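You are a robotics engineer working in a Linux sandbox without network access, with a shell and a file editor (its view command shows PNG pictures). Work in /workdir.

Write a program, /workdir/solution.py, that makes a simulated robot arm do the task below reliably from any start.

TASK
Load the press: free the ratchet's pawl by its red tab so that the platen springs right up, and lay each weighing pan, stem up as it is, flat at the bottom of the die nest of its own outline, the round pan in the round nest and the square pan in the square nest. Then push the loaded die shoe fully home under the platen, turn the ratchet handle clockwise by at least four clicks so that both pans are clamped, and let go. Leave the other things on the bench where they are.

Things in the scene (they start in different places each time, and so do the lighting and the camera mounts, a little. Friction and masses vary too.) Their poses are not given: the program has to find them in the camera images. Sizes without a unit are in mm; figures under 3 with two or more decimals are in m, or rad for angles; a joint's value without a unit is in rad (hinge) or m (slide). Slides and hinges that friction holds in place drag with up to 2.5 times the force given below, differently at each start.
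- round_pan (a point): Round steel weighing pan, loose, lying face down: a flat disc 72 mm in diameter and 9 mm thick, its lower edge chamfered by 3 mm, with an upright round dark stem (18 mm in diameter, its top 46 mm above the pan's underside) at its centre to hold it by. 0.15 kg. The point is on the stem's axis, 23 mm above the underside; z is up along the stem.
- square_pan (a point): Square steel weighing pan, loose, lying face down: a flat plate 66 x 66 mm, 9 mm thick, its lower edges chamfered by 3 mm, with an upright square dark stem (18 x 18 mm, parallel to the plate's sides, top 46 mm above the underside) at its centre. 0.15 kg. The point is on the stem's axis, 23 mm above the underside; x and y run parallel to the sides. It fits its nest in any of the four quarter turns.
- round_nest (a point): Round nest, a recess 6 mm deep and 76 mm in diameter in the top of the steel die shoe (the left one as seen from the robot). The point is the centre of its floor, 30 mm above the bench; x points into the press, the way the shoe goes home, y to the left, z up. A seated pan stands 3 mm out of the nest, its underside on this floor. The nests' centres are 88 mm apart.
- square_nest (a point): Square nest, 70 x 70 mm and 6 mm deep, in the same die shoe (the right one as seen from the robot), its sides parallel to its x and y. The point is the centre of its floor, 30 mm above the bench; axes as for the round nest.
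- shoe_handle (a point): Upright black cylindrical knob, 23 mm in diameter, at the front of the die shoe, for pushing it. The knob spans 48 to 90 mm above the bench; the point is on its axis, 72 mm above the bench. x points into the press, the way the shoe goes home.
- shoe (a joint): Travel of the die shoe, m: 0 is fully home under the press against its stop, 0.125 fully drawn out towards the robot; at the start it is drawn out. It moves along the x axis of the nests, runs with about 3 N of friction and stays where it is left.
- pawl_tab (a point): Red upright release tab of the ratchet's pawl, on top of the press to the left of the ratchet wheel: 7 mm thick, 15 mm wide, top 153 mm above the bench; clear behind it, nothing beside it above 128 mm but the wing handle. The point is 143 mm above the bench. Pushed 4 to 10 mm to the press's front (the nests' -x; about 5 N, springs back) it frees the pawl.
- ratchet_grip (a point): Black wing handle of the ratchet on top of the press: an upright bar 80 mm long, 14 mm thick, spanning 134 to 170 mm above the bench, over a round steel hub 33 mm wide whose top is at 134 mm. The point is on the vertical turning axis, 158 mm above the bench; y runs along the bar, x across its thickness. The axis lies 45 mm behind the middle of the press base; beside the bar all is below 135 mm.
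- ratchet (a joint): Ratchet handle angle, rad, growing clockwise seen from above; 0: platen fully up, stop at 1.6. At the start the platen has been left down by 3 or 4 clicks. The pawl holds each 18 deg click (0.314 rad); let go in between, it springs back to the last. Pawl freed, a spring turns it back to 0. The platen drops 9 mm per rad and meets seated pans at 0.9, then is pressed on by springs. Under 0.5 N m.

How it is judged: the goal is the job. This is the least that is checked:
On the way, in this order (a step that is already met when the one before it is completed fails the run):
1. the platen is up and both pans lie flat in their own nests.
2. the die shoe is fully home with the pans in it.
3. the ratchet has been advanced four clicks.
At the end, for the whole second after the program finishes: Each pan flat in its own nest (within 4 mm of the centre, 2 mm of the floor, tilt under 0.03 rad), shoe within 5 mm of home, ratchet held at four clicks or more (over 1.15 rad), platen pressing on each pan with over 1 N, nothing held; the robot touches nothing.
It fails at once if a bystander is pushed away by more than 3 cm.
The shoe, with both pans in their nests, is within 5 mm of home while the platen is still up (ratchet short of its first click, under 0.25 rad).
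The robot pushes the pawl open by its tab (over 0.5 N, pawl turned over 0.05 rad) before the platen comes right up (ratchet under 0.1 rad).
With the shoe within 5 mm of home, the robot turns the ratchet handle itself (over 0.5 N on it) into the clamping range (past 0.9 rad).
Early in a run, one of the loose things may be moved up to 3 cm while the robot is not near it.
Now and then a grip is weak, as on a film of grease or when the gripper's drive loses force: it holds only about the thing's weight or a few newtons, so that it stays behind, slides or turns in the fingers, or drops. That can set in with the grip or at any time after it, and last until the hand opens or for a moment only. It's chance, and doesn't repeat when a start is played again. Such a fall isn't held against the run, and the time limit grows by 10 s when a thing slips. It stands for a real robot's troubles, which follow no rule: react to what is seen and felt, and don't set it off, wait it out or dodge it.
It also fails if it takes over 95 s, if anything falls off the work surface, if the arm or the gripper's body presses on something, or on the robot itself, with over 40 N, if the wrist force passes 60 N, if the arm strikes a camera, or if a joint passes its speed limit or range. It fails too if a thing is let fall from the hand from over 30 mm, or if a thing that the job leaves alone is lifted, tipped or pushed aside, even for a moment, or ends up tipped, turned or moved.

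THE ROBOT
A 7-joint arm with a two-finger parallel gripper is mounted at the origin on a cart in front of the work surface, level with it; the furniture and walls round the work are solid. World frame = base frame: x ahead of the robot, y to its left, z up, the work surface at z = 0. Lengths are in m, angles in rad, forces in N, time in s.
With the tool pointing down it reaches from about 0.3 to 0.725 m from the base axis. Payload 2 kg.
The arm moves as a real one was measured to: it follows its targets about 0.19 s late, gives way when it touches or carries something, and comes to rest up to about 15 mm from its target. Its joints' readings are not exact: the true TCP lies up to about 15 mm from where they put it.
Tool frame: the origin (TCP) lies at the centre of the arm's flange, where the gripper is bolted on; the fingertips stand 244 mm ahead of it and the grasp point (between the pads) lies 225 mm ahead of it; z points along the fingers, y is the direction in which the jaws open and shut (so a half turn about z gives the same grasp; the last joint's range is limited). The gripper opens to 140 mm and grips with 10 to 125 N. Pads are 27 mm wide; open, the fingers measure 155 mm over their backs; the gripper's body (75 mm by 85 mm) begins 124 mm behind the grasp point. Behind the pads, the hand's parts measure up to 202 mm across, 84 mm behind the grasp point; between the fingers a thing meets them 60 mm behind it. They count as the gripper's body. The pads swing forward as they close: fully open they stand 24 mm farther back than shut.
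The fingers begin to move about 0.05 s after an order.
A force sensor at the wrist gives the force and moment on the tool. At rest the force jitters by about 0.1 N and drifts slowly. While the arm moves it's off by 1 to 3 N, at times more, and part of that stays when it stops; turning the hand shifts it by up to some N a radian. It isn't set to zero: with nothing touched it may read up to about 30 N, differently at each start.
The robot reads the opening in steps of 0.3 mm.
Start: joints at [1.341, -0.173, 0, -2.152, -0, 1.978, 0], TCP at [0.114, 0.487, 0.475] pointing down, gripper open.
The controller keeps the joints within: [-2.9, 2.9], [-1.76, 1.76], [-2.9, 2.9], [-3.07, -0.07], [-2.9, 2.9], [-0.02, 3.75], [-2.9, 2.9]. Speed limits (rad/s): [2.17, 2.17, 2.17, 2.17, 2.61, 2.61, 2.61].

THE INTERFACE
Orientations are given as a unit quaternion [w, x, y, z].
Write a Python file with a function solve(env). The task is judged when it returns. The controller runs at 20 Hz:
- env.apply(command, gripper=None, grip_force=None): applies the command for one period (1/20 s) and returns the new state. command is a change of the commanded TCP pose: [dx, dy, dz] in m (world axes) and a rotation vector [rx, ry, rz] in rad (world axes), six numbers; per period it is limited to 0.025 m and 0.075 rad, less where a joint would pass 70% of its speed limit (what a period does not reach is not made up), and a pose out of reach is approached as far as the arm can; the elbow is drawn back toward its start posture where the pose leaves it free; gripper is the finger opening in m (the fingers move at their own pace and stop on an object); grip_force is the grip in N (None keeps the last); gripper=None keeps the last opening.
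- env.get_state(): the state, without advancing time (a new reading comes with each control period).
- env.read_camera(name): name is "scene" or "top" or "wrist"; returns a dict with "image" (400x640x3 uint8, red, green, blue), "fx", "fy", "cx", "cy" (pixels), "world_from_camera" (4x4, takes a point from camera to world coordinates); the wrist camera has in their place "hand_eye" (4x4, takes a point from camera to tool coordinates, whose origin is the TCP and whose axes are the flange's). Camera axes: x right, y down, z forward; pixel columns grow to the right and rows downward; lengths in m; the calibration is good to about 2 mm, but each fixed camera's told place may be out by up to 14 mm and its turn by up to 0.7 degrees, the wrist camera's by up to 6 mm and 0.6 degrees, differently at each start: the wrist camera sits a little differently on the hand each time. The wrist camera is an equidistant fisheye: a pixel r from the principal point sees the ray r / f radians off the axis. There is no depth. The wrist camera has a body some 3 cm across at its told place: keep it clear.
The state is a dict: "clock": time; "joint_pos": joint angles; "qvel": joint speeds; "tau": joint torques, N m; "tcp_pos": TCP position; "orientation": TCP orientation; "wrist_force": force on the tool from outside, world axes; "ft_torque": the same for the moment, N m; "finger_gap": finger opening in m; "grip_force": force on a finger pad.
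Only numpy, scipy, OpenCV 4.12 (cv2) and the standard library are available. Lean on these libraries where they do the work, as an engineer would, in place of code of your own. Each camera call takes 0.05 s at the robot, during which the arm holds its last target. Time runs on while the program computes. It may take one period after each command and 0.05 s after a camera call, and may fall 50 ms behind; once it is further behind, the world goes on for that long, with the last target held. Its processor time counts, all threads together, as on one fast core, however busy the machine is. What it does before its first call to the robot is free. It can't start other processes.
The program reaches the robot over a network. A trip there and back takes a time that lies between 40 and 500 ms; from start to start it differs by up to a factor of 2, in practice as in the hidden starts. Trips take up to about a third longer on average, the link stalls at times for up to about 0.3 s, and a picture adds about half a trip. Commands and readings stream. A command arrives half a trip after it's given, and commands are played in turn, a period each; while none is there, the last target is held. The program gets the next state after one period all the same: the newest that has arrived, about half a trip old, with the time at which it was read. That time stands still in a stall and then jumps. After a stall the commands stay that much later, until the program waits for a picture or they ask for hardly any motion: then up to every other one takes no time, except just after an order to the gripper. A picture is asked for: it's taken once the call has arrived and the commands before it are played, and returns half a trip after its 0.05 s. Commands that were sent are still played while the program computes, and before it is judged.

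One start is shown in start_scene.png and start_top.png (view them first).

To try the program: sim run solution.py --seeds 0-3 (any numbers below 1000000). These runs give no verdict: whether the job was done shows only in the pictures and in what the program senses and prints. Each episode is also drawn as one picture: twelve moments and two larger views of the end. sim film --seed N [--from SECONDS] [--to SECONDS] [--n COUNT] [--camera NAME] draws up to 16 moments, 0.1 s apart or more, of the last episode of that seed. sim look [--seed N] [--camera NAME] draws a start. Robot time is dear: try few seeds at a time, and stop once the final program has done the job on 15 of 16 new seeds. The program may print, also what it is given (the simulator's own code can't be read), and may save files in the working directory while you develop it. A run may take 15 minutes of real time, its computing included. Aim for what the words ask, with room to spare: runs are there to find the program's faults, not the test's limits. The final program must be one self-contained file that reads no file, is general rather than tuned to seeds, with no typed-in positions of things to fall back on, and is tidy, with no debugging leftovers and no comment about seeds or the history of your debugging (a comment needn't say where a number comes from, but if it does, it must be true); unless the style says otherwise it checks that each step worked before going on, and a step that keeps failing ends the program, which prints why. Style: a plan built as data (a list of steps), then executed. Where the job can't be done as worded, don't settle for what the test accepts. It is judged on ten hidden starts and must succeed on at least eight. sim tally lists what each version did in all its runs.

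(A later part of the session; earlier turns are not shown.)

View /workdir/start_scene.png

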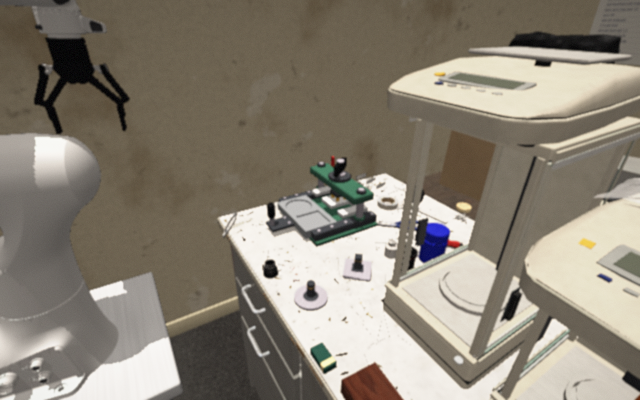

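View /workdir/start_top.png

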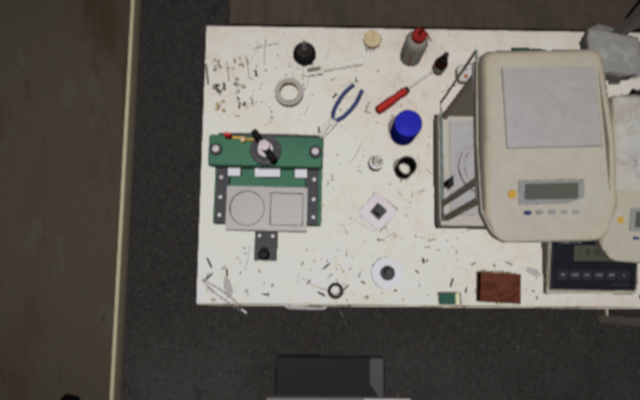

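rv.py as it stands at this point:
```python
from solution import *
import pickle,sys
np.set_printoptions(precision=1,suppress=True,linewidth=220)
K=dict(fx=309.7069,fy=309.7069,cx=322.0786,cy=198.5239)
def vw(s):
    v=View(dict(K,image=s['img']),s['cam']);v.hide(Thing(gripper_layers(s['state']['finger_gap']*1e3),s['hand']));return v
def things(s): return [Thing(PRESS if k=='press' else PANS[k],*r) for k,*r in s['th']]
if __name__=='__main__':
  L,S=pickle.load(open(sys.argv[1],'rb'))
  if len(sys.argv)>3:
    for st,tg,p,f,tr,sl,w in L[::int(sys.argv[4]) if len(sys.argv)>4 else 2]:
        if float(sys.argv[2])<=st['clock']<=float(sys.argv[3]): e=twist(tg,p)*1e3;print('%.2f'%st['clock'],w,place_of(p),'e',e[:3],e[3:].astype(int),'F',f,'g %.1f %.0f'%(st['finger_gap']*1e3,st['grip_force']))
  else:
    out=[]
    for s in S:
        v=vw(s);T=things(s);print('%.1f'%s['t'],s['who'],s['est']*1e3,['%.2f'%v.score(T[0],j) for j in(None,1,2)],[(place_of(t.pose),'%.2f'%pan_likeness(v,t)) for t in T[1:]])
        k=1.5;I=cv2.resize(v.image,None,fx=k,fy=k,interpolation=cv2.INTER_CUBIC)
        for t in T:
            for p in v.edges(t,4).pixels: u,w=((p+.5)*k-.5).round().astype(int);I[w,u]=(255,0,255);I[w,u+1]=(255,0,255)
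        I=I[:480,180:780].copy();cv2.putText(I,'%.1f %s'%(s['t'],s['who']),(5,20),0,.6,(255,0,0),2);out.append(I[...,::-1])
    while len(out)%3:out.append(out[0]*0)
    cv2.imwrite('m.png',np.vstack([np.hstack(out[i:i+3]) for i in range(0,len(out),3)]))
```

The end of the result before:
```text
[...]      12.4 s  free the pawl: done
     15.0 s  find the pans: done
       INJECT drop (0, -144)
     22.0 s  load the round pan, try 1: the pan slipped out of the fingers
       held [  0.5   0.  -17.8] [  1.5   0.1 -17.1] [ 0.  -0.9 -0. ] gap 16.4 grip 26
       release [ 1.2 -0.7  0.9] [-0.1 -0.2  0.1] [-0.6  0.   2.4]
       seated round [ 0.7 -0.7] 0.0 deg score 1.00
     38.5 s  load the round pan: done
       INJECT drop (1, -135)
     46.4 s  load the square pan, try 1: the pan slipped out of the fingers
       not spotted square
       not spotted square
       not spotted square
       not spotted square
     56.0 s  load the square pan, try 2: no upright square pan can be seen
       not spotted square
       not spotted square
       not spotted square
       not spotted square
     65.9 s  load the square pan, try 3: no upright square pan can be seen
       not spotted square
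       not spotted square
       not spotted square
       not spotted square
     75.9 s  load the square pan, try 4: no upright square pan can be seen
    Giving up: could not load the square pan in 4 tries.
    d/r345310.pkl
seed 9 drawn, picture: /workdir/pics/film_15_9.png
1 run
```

```bash
cd /workdir; python3 rv.py d/r4742943.pkl 35 39.5 2|cut -c1-120; python3 - <<'E'
from rv import *
L,S=pickle.load(open('d/r345310.pkl','rb'));L,S2=pickle.load(open('d/r4742943.pkl','rb'))
o=[cv2.resize(s['img'][90:280,200:440],None,fx=2.5,fy=2.5,interpolation=cv2.INTER_CUBIC) for s in S[-4:-1]+S2[-9:]]
print([(round(s['t']),s['who']) for s in S2[-9:]])
cv2.imwrite('m.png',np.vstack([np.hstack(o[i:i+3]) for i in (0,3,6,9)])[...,::-1])
E
```

View /workdir/m.png

```text
35.26 move.tick2 [548.4 221.8  92.1] e [-1.1  0.1 -1.7] [5 3 1] F [-0.7 -1.3 -1.5] g 16.7 21
35.36 move.tick2 [548.4 221.9  92.1] e [-1.1  0.1 -1.2] [5 3 1] F [-0.7 -1.5 -1.5] g 16.7 21
35.45 move.tick2 [548.5 221.8  92.2] e [-1.   0.1  0.8] [5 2 1] F [-0.7 -1.7 -1.6] g 16.7 21
35.55 move.tick2 [548.5 221.6  92.1] e [-0.9 -0.   4.7] [4 2 1] F [-0.7 -1.6 -1.4] g 16.7 21
35.66 move.tick2 [548.4 221.3  91.5] e [-1.  -0.3  9.8] [3 3 1] F [-0.7 -1.3 -1.2] g 16.7 21
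35.76 move.tick2 [548.1 221.   89.6] e [-1.4 -0.6 14.5] [2 4 0] F [-0.8 -1.1 -1.4] g 16.7 21
35.85 move.tick2 [548.3 221.   85.9] e [-1.1 -0.6 17.1] [2 4 0] F [-1.1 -1.  -1.5] g 16.7 21
35.95 move.tick2 [548.4 220.9  79.9] e [-1.  -0.7 15.9] [2 4 0] F [-1.  -1.  -1.2] g 16.7 21
36.05 move.tick2 [548.2 220.7  72.8] e [-1.2 -0.9 11.7] [2 5 0] F [-1.1 -1.  -1.9] g 16.7 21
36.15 move.tick2 [548.  220.5  66.2] e [-1.4 -1.1  6.2] [1 6 0] F [-1.  -1.3 -1.9] g 16.7 21
36.26 move.tick2 [547.8 220.3  61. ] e [-1.6 -1.2  1.2] [0 8 0] F [-1.  -1.4 -1.1] g 16.7 21
36.36 settle.tick2 [547.8 220.3  58.6] e [-1.6 -1.3 -1.1] [0 8 0] F [-1.  -1.2 -1.2] g 16.7 21
36.46 settle.tick2 [547.9 220.2  58.1] e [-1.4 -1.3 -1.6] [0 8 0] F [-0.7 -1.  -1.6] g 16.7 21
36.56 settle.tick2 [548.2 220.4  58.2] e [-1.2 -1.1 -1.6] [0 7 0] F [-0.8 -1.  -1.5] g 16.7 21
36.66 settle.tick2 [548.4 220.5  58.2] e [-0.9 -1.  -1.5] [0 6 0] F [-0.8 -1.  -1.4] g 16.7 21
36.76 settle.tick2 [548.6 220.5  58.3] e [-0.8 -1.  -1.5] [0 6 0] F [-0.7 -1.1 -1.4] g 16.7 21
36.86 settle.tick2 [548.8 220.6  58.3] e [-0.6 -0.9 -1.5] [-1  5  0] F [-0.7 -1.1 -1.3] g 16.7 21
36.96 settle.tick2 [548.9 220.6  58.3] e [-0.5 -0.9 -1.4] [-1  5  0] F [-0.8 -1.  -1.3] g 16.7 21
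37.06 drive.tick2 [549.1 220.6  58.3] e [-0.3 -0.9 -0.4] [-1  4  1] F [-0.  -0.1 -0.1] g 16.7 21
37.16 drive.tick2 [549.2 220.6  58.4] e [-0.2 -0.9  1.6] [-2  4  1] F [ 0.1 -0.3 -0.1] g 16.7 21
37.25 drive.tick2 [549.4 220.6  58.4] e [ 0.  -0.9  3.6] [-2  3  1] F [ 0.2 -0.3  0. ] g 16.7 21
37.36 drive.tick2 [549.7 220.6  58. ] e [ 0.3 -0.9  5.2] [-2  1  1] F [ 0.3 -0.1  0.1] g 16.7 21
37.46 drive.tick2 [549.6 220.5  56.8] e [ 0.2 -1.   6.1] [-2  0  1] F [ 0.2 -0.   0. ] g 16.7 21
37.56 drive.tick2 [549.5 220.4  55. ] e [ 0.1 -1.1  6.2] [-2  0  1] F [ 0.1  0.1 -0.2] g 16.7 21
37.66 drive.tick2 [549.8 220.4  53.2] e [ 0.4 -1.1  6.5] [-2  0  1] F [ 0.  -0.2  0.3] g 16.7 21
37.76 drive.tick2 [550.5 220.3  52.9] e [ 1.1 -1.2  8.1] [-1 -2  0] F [ 0.4 -0.3  1.3] g 16.7 21
37.86 drive.tick2 [551.  220.5  52.5] e [ 1.6 -1.1  9.8] [-1 -3  0] F [ 0.6 -0.1  2. ] g 16.7 21
37.96 drive.tick2 [551.6 220.7  51.8] e [ 2.3 -0.8 11. ] [ 0 -5  1] F [ 0.5 -0.2  2.5] g 16.7 21
38.06 drive.tick2 [552.2 220.9  50.5] e [ 2.8 -0.6 11.8] [ 0 -7  1] F [ 0.6 -0.3  2.9] g 16.7 21
38.16 drive.tick2 [552.6 221.   48.9] e [ 3.3 -0.5 12.1] [ 0 -8  1] F [ 0.7 -0.1  3.2] g 16.7 21
38.26 drive.tick2 [552.6 221.2  47.1] e [ 3.2 -0.4 12.4] [ 0 -8  1] F [0.6 0.2 3.3] g 16.7 21
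38.36 ease.tick2 [552.9 221.3  46.1] e [ 3.5 -0.2  1.8] [ 0 -9  1] F [0.4 0.3 4.7] g 17.1 22
38.41 wait.tick2 [553.  221.4  46.1] e [ 3.7 -0.2  1.8] [ 0 -9  1] F [ 0.3 -0.1  5.8] g 17.1 21
38.56 wait.tick2 [553.2 221.4  46.5] e [ 3.8 -0.1  2.2] [  0 -10   1] F [ 0.4 -0.2  3.8] g 17.1 19
38.65 set_jaws.tick2 [553.1 221.5  46.5] e [ 3.7 -0.1  2.2] [ 0 -9  1] F [ 0.7 -0.1  1.7] g 17.1 19
38.76 set_jaws.tick2 [553.  221.4  46.5] e [ 3.7 -0.1  2.2] [ 0 -9  1] F [0.9 0.  1.5] g 17.1 19
38.85 set_jaws.tick2 [552.1 221.2  46.3] e [ 2.7 -0.4  2. ] [ 0 -7  1] F [ 0.6 -0.1  1.6] g 37.3 0
38.96 set_jaws.tick2 [551.2 221.   46. ] e [ 1.8 -0.6  1.8] [-1 -4  1] F [ 0.3 -0.   1.3] g 55.9 0
39.05 move.tick2 [550.8 221.   45.9] e [ 1.5 -0.6  1.2] [-2 -3  1] F [0.4 0.1 1.1] g 55.9 0
39.16 move.tick2 [550.5 221.1  45.9] e [ 1.2 -0.5 -2.1] [-2 -2  1] F [0.5 0.2 1.2] g 55.9 0
39.26 move.tick2 [550.3 221.2  45.8] e [  1.   -0.3 -10.1] [-1 -1  1] F [0.5 0.3 1.2] g 55.9 0
39.36 move.tick2 [550.  221.2  46.2] e [  0.6  -0.3 -22.5] [-1  0  1] F [0.3 0.2 1.1] g 55.9 0
39.46 move.tick2 [549.7 221.2  48.9] e [  0.4  -0.3 -34.7] [-2  2  1] F [0.3 0.1 0.9] g 55.9 0
[(35, 'measure_held'), (40, 'check_pan_seated'), (43, 'look'), (48, 'measure_held'), (53, 'check_pan_seated'), (56, 'look'), (58, 'look'), (62, 'measure_held'), (68, 'check_pan_seated')]
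```

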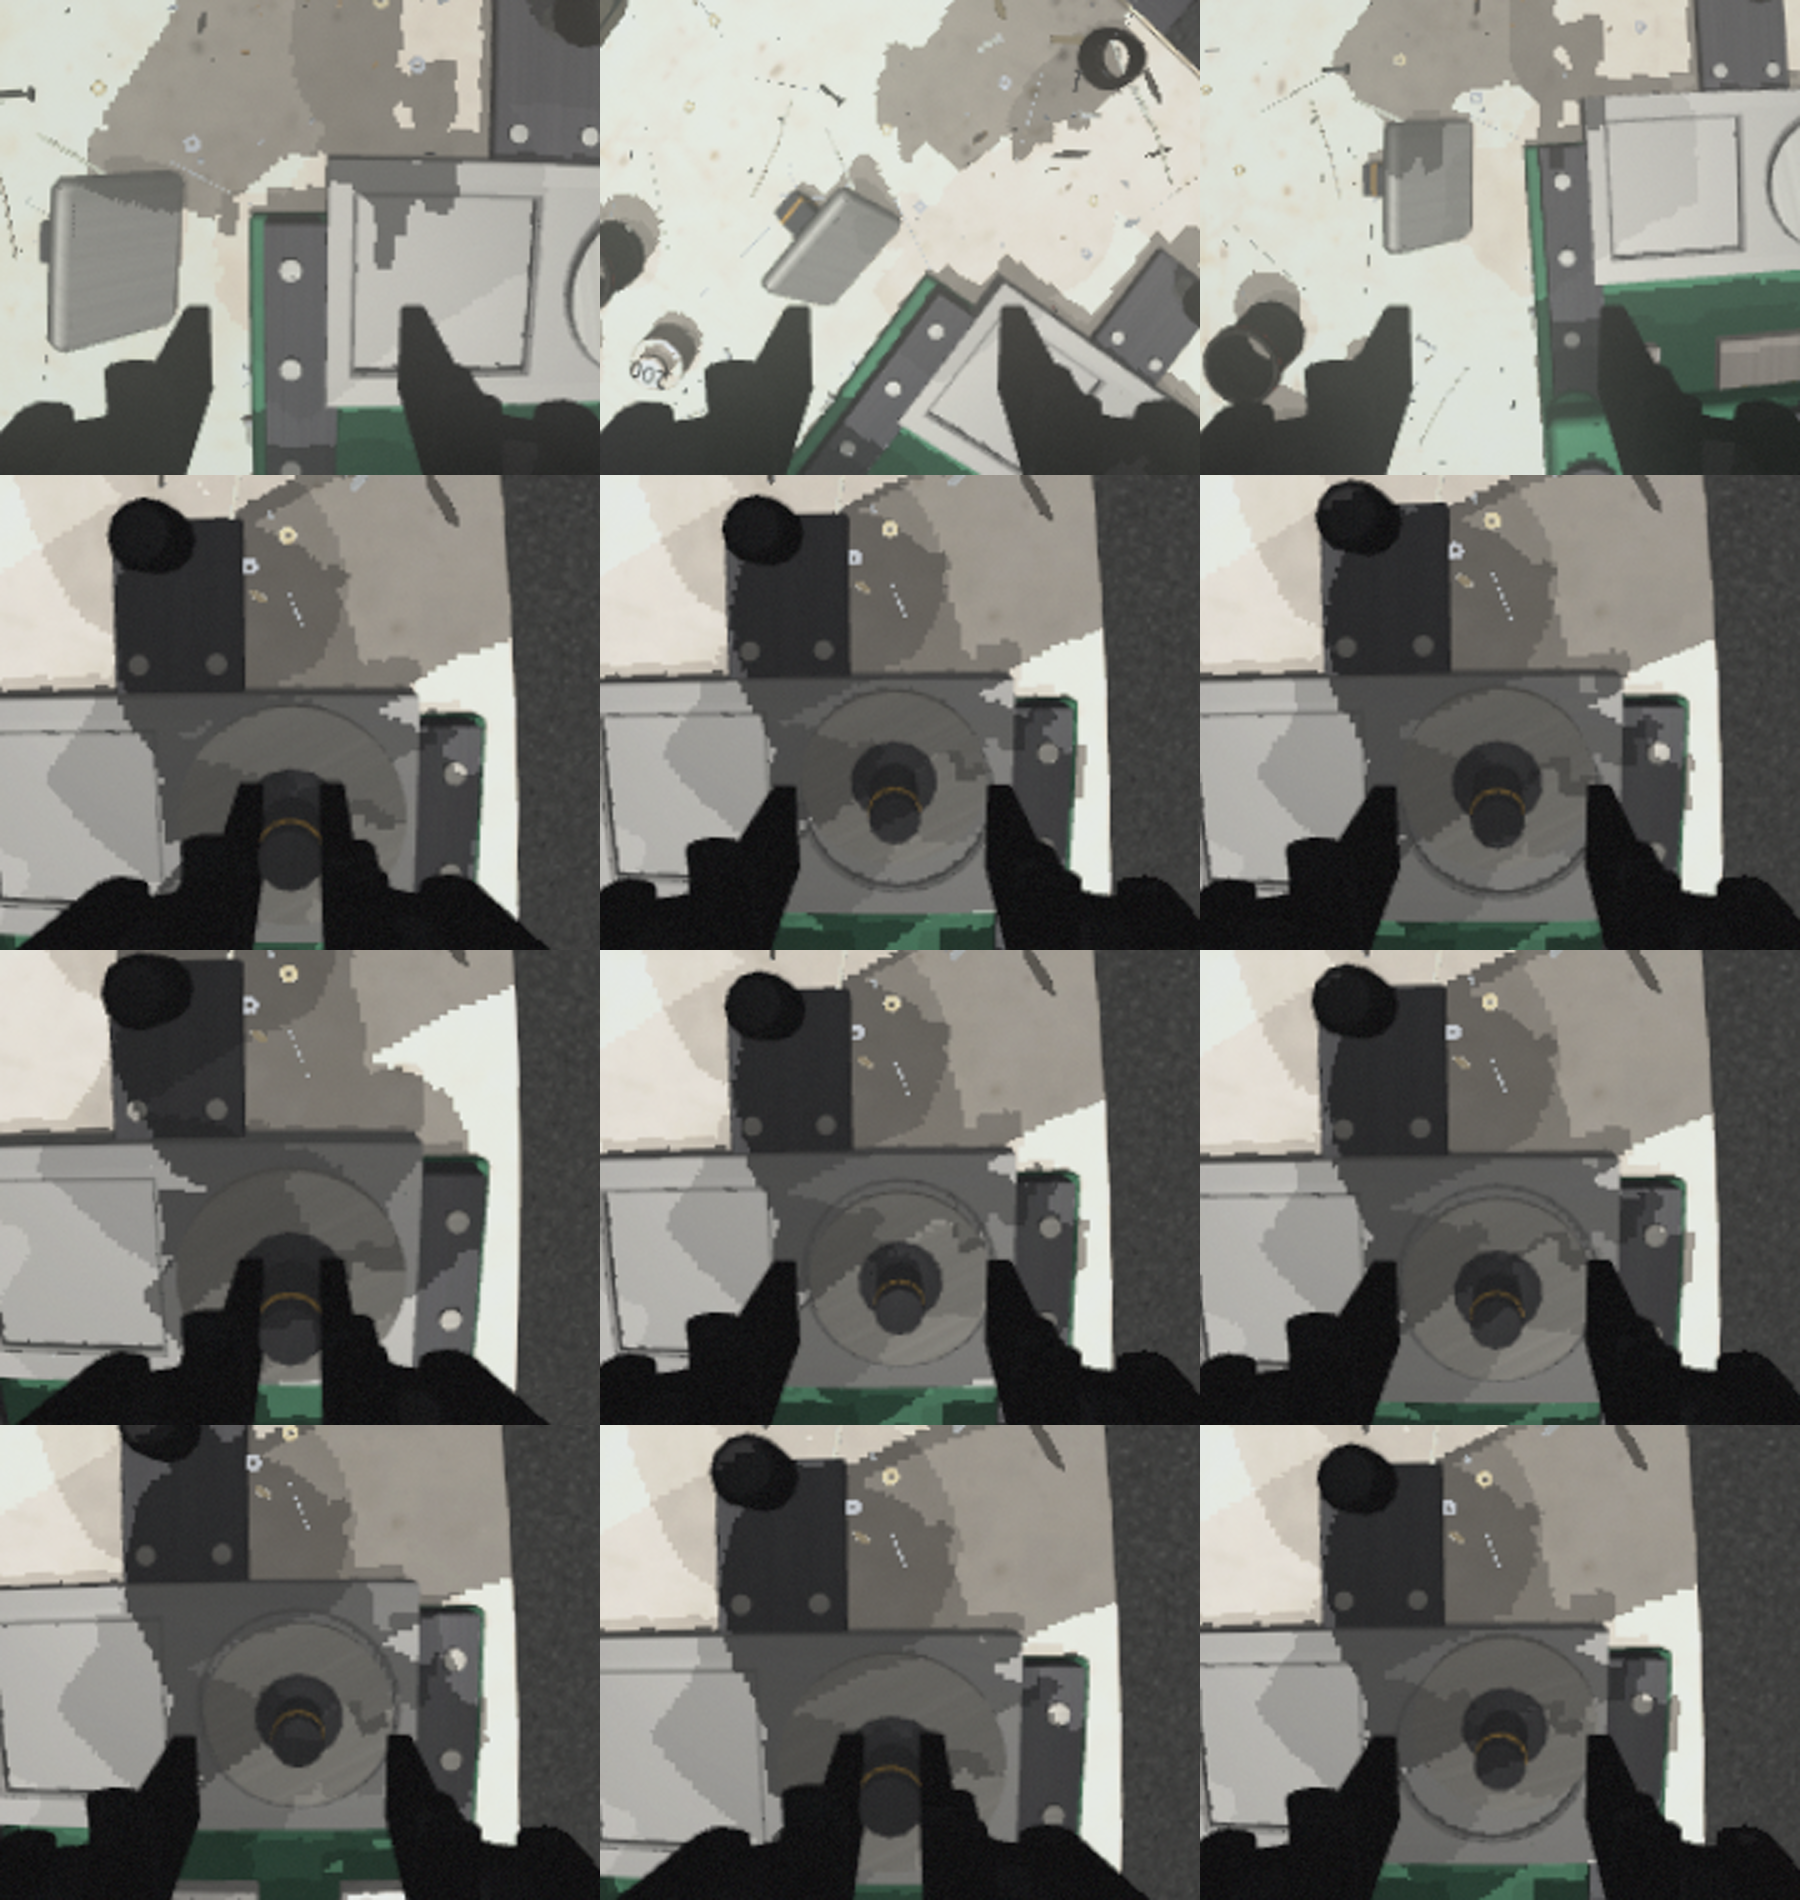

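```bash
cd /workdir; python3 rv.py d/r4742943.pkl; cat > ov.py <<'E'
from rv import *
L,S=pickle.load(open(sys.argv[1],'rb'));o=[]
N=[[Shape(cylinder(0,44,38,(36,)),ANY,SLIDING),Shape(box((-35,35),(-79,-9),(36,)),ANY,SLIDING)]]
for i in sys.argv[2:]:
    s=S[int(i)];v=vw(s);T=things(s);k=6
    I=cv2.resize(np.uint8(np.clip(s['img']*1.7,0,255)),None,fx=k,fy=k,interpolation=cv2.INTER_CUBIC)
    for t,c in [(t,(255,0,255)) for t in T[:1]+T[-1:]]+[(replace(T[0],layers=N),(0,255,0))]:
        for p in v.edges(t,4).pixels: cv2.circle(I,tuple(int(a) for a in ((p+.5)*k-.5).round()),1,c,-1)
    o.append(I[145*k:280*k,245*k:405*k,::-1])
cv2.imwrite('m.png',np.vstack([np.hstack(o[i:i+2]) for i in range(0,len(o),2)]))
E
python3 ov.py d/r4742943.pkl -9 -8 -5 -3
```

View /workdir/m.png

```text
4.2 find_press [  -1.2   -1.3    3.2    2.4   -0.2    3.7   -0.     0.8    0.5   -0.9   11.   -10.2   -2.7  673.4  166.9  -85.9  124.9 1242.9] ['0.70', '0.41', '0.93'] []
8.3 look [  -1.    -1.6    3.1    1.6   -1.3    4.3   -0.     0.6   -1.3   -1.3   12.4  -12.    -5.4  672.5  166.4  -87.3  124.3 1241.5] ['0.68', '0.40', '0.94'] []
13.5 read_ratchet [ -0.9  -1.8   3.1   0.9  -2.    4.9  -0.    0.5  -0.9  -1.   13.1 -12.7  -5.8 672.3 166.8 -87.7 124.9  -1.1] ['0.67', '0.40', '0.85'] []
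16.2 look [ -0.8  -1.7   3.1   1.2  -2.2   4.8  -0.    0.6  -0.9  -0.9  13.2 -12.4  -8.3 672.7 167.  -84.8 127.   -1. ] ['0.72', '0.56', '0.00'] [(array([441.8, -93.1,   0. ]), '0.77'), (array([ 563.7, -110.5,    0. ]), '0.76')]
18.6 look [ -0.8  -1.8   3.1   0.6  -2.6   5.   -0.    0.5  -0.8  -0.9  13.7 -12.9  -8.6 672.5 167.2 -84.8 126.9  -1. ] ['0.11', '0.11', '0.00'] [(array([440.4, -93.5,   0. ]), '0.81')]
26.0 look [ -0.6  -2.1   3.1  -0.6  -3.4   5.5  -0.    0.3  -1.   -1.1  15.  -13.9  -9.4 672.2 167.5 -86.3 125.8  -8.8] ['0.45', '0.37', '0.00'] [(array([526.3,  -7.7,   0. ]), '0.81')]
28.6 look [ -0.7  -2.2   3.1  -1.1  -3.    5.8  -0.   -0.3  -1.   -1.   15.3 -14.9  -9.  671.8 167.1 -85.2 125.8  -8.7] ['0.33', '0.30', '0.00'] [(array([526. ,  -9.8,   0. ]), '0.83')]
35.1 measure_held [ -0.7  -2.3   3.2  -1.2  -3.    5.9  -0.   -0.3  -1.1  -1.3  15.6 -15.   -7.8 672.2 166.9 -85.  125.5  -8.6] ['0.40', '0.36', '0.00'] [(array([550. , 221.7,  73.4]), '0.77')]
40.4 check_pan_seated [ -0.7  -2.4   3.2  -1.6  -3.    6.1  -0.   -0.2  -1.   -1.1  15.5 -15.5  -8.1 672.2 166.8 -85.2 125.2  -8.9] ['0.39', '0.33', '0.00'] [(array([554.8, 221.3,  30. ]), '0.56'), (array([556.9, 220. ,  30. ]), '0.62')]
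43.1 look [ -0.7  -2.4   3.3  -1.8  -2.8   6.2  -0.    0.1  -1.2  -1.   15.5 -15.8  -8.2 672.1 166.8 -84.2 124.8  -9. ] ['0.43', '0.37', '0.00'] [(array([555.3, 219.9,  33.1]), '0.69'), (array([556.9, 219.9,  30. ]), '0.61')]
47.7 measure_held [ -0.7  -2.5   3.3  -2.2  -2.8   6.3  -0.    0.2  -1.2  -0.7  15.5 -16.4  -8.7 672.2 166.9 -84.2 127.8  -9.2] ['0.45', '0.38', '0.00'] [(array([550.2, 220.7,  74.7]), '0.78')]
53.3 check_pan_seated [ -0.7  -2.6   3.4  -2.3  -2.7   6.4  -0.   -0.1  -1.2  -0.3  15.3 -16.6  -8.7 672.1 166.8 -84.5 125.4  -9.4] ['0.40', '0.33', '0.00'] [(array([551.8, 222.6,  30. ]), '0.12'), (array([552.2, 214.4,  30. ]), '0.19')]
56.3 look [ -0.7  -2.6   3.4  -2.5  -2.6   6.5  -0.    0.2  -1.2  -0.3  15.1 -16.8  -8.7 672.2 166.6 -84.1 124.9  -9.6] ['0.38', '0.33', '0.00'] [(array([567.5, 220.1,  30.4]), '0.78')]
57.6 look [ -0.8  -2.6   3.5  -2.7  -2.4   6.5  -0.    0.5  -1.3  -0.2  14.8 -17.2  -8.7 672.1 166.4 -84.1 124.8  -9.9] ['0.42', '0.34', '0.00'] [(array([567.3, 220. ,  31.2]), '0.77'), (array([562.4, 216.6,  30. ]), '0.30')]
61.8 measure_held [ -0.8  -2.7   3.5  -2.7  -2.3   6.6  -0.    0.5  -1.4   0.   14.6 -17.2  -8.7 671.9 166.3 -84.  125.3 -10. ] ['0.44', '0.39', '0.00'] [(array([552.4, 220. ,  73.1]), '0.69')]
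67.8 check_pan_seated [ -0.8  -2.7   3.5  -2.9  -2.3   6.6  -0.    0.5  -1.3   0.   14.6 -17.5  -8.8 672.  166.2 -84.2 125.  -10.1] ['0.40', '0.33', '0.00'] [(array([553.7, 221.6,  30. ]), '0.33'), (array([555.8, 225.8,  30. ]), '0.58')]
```

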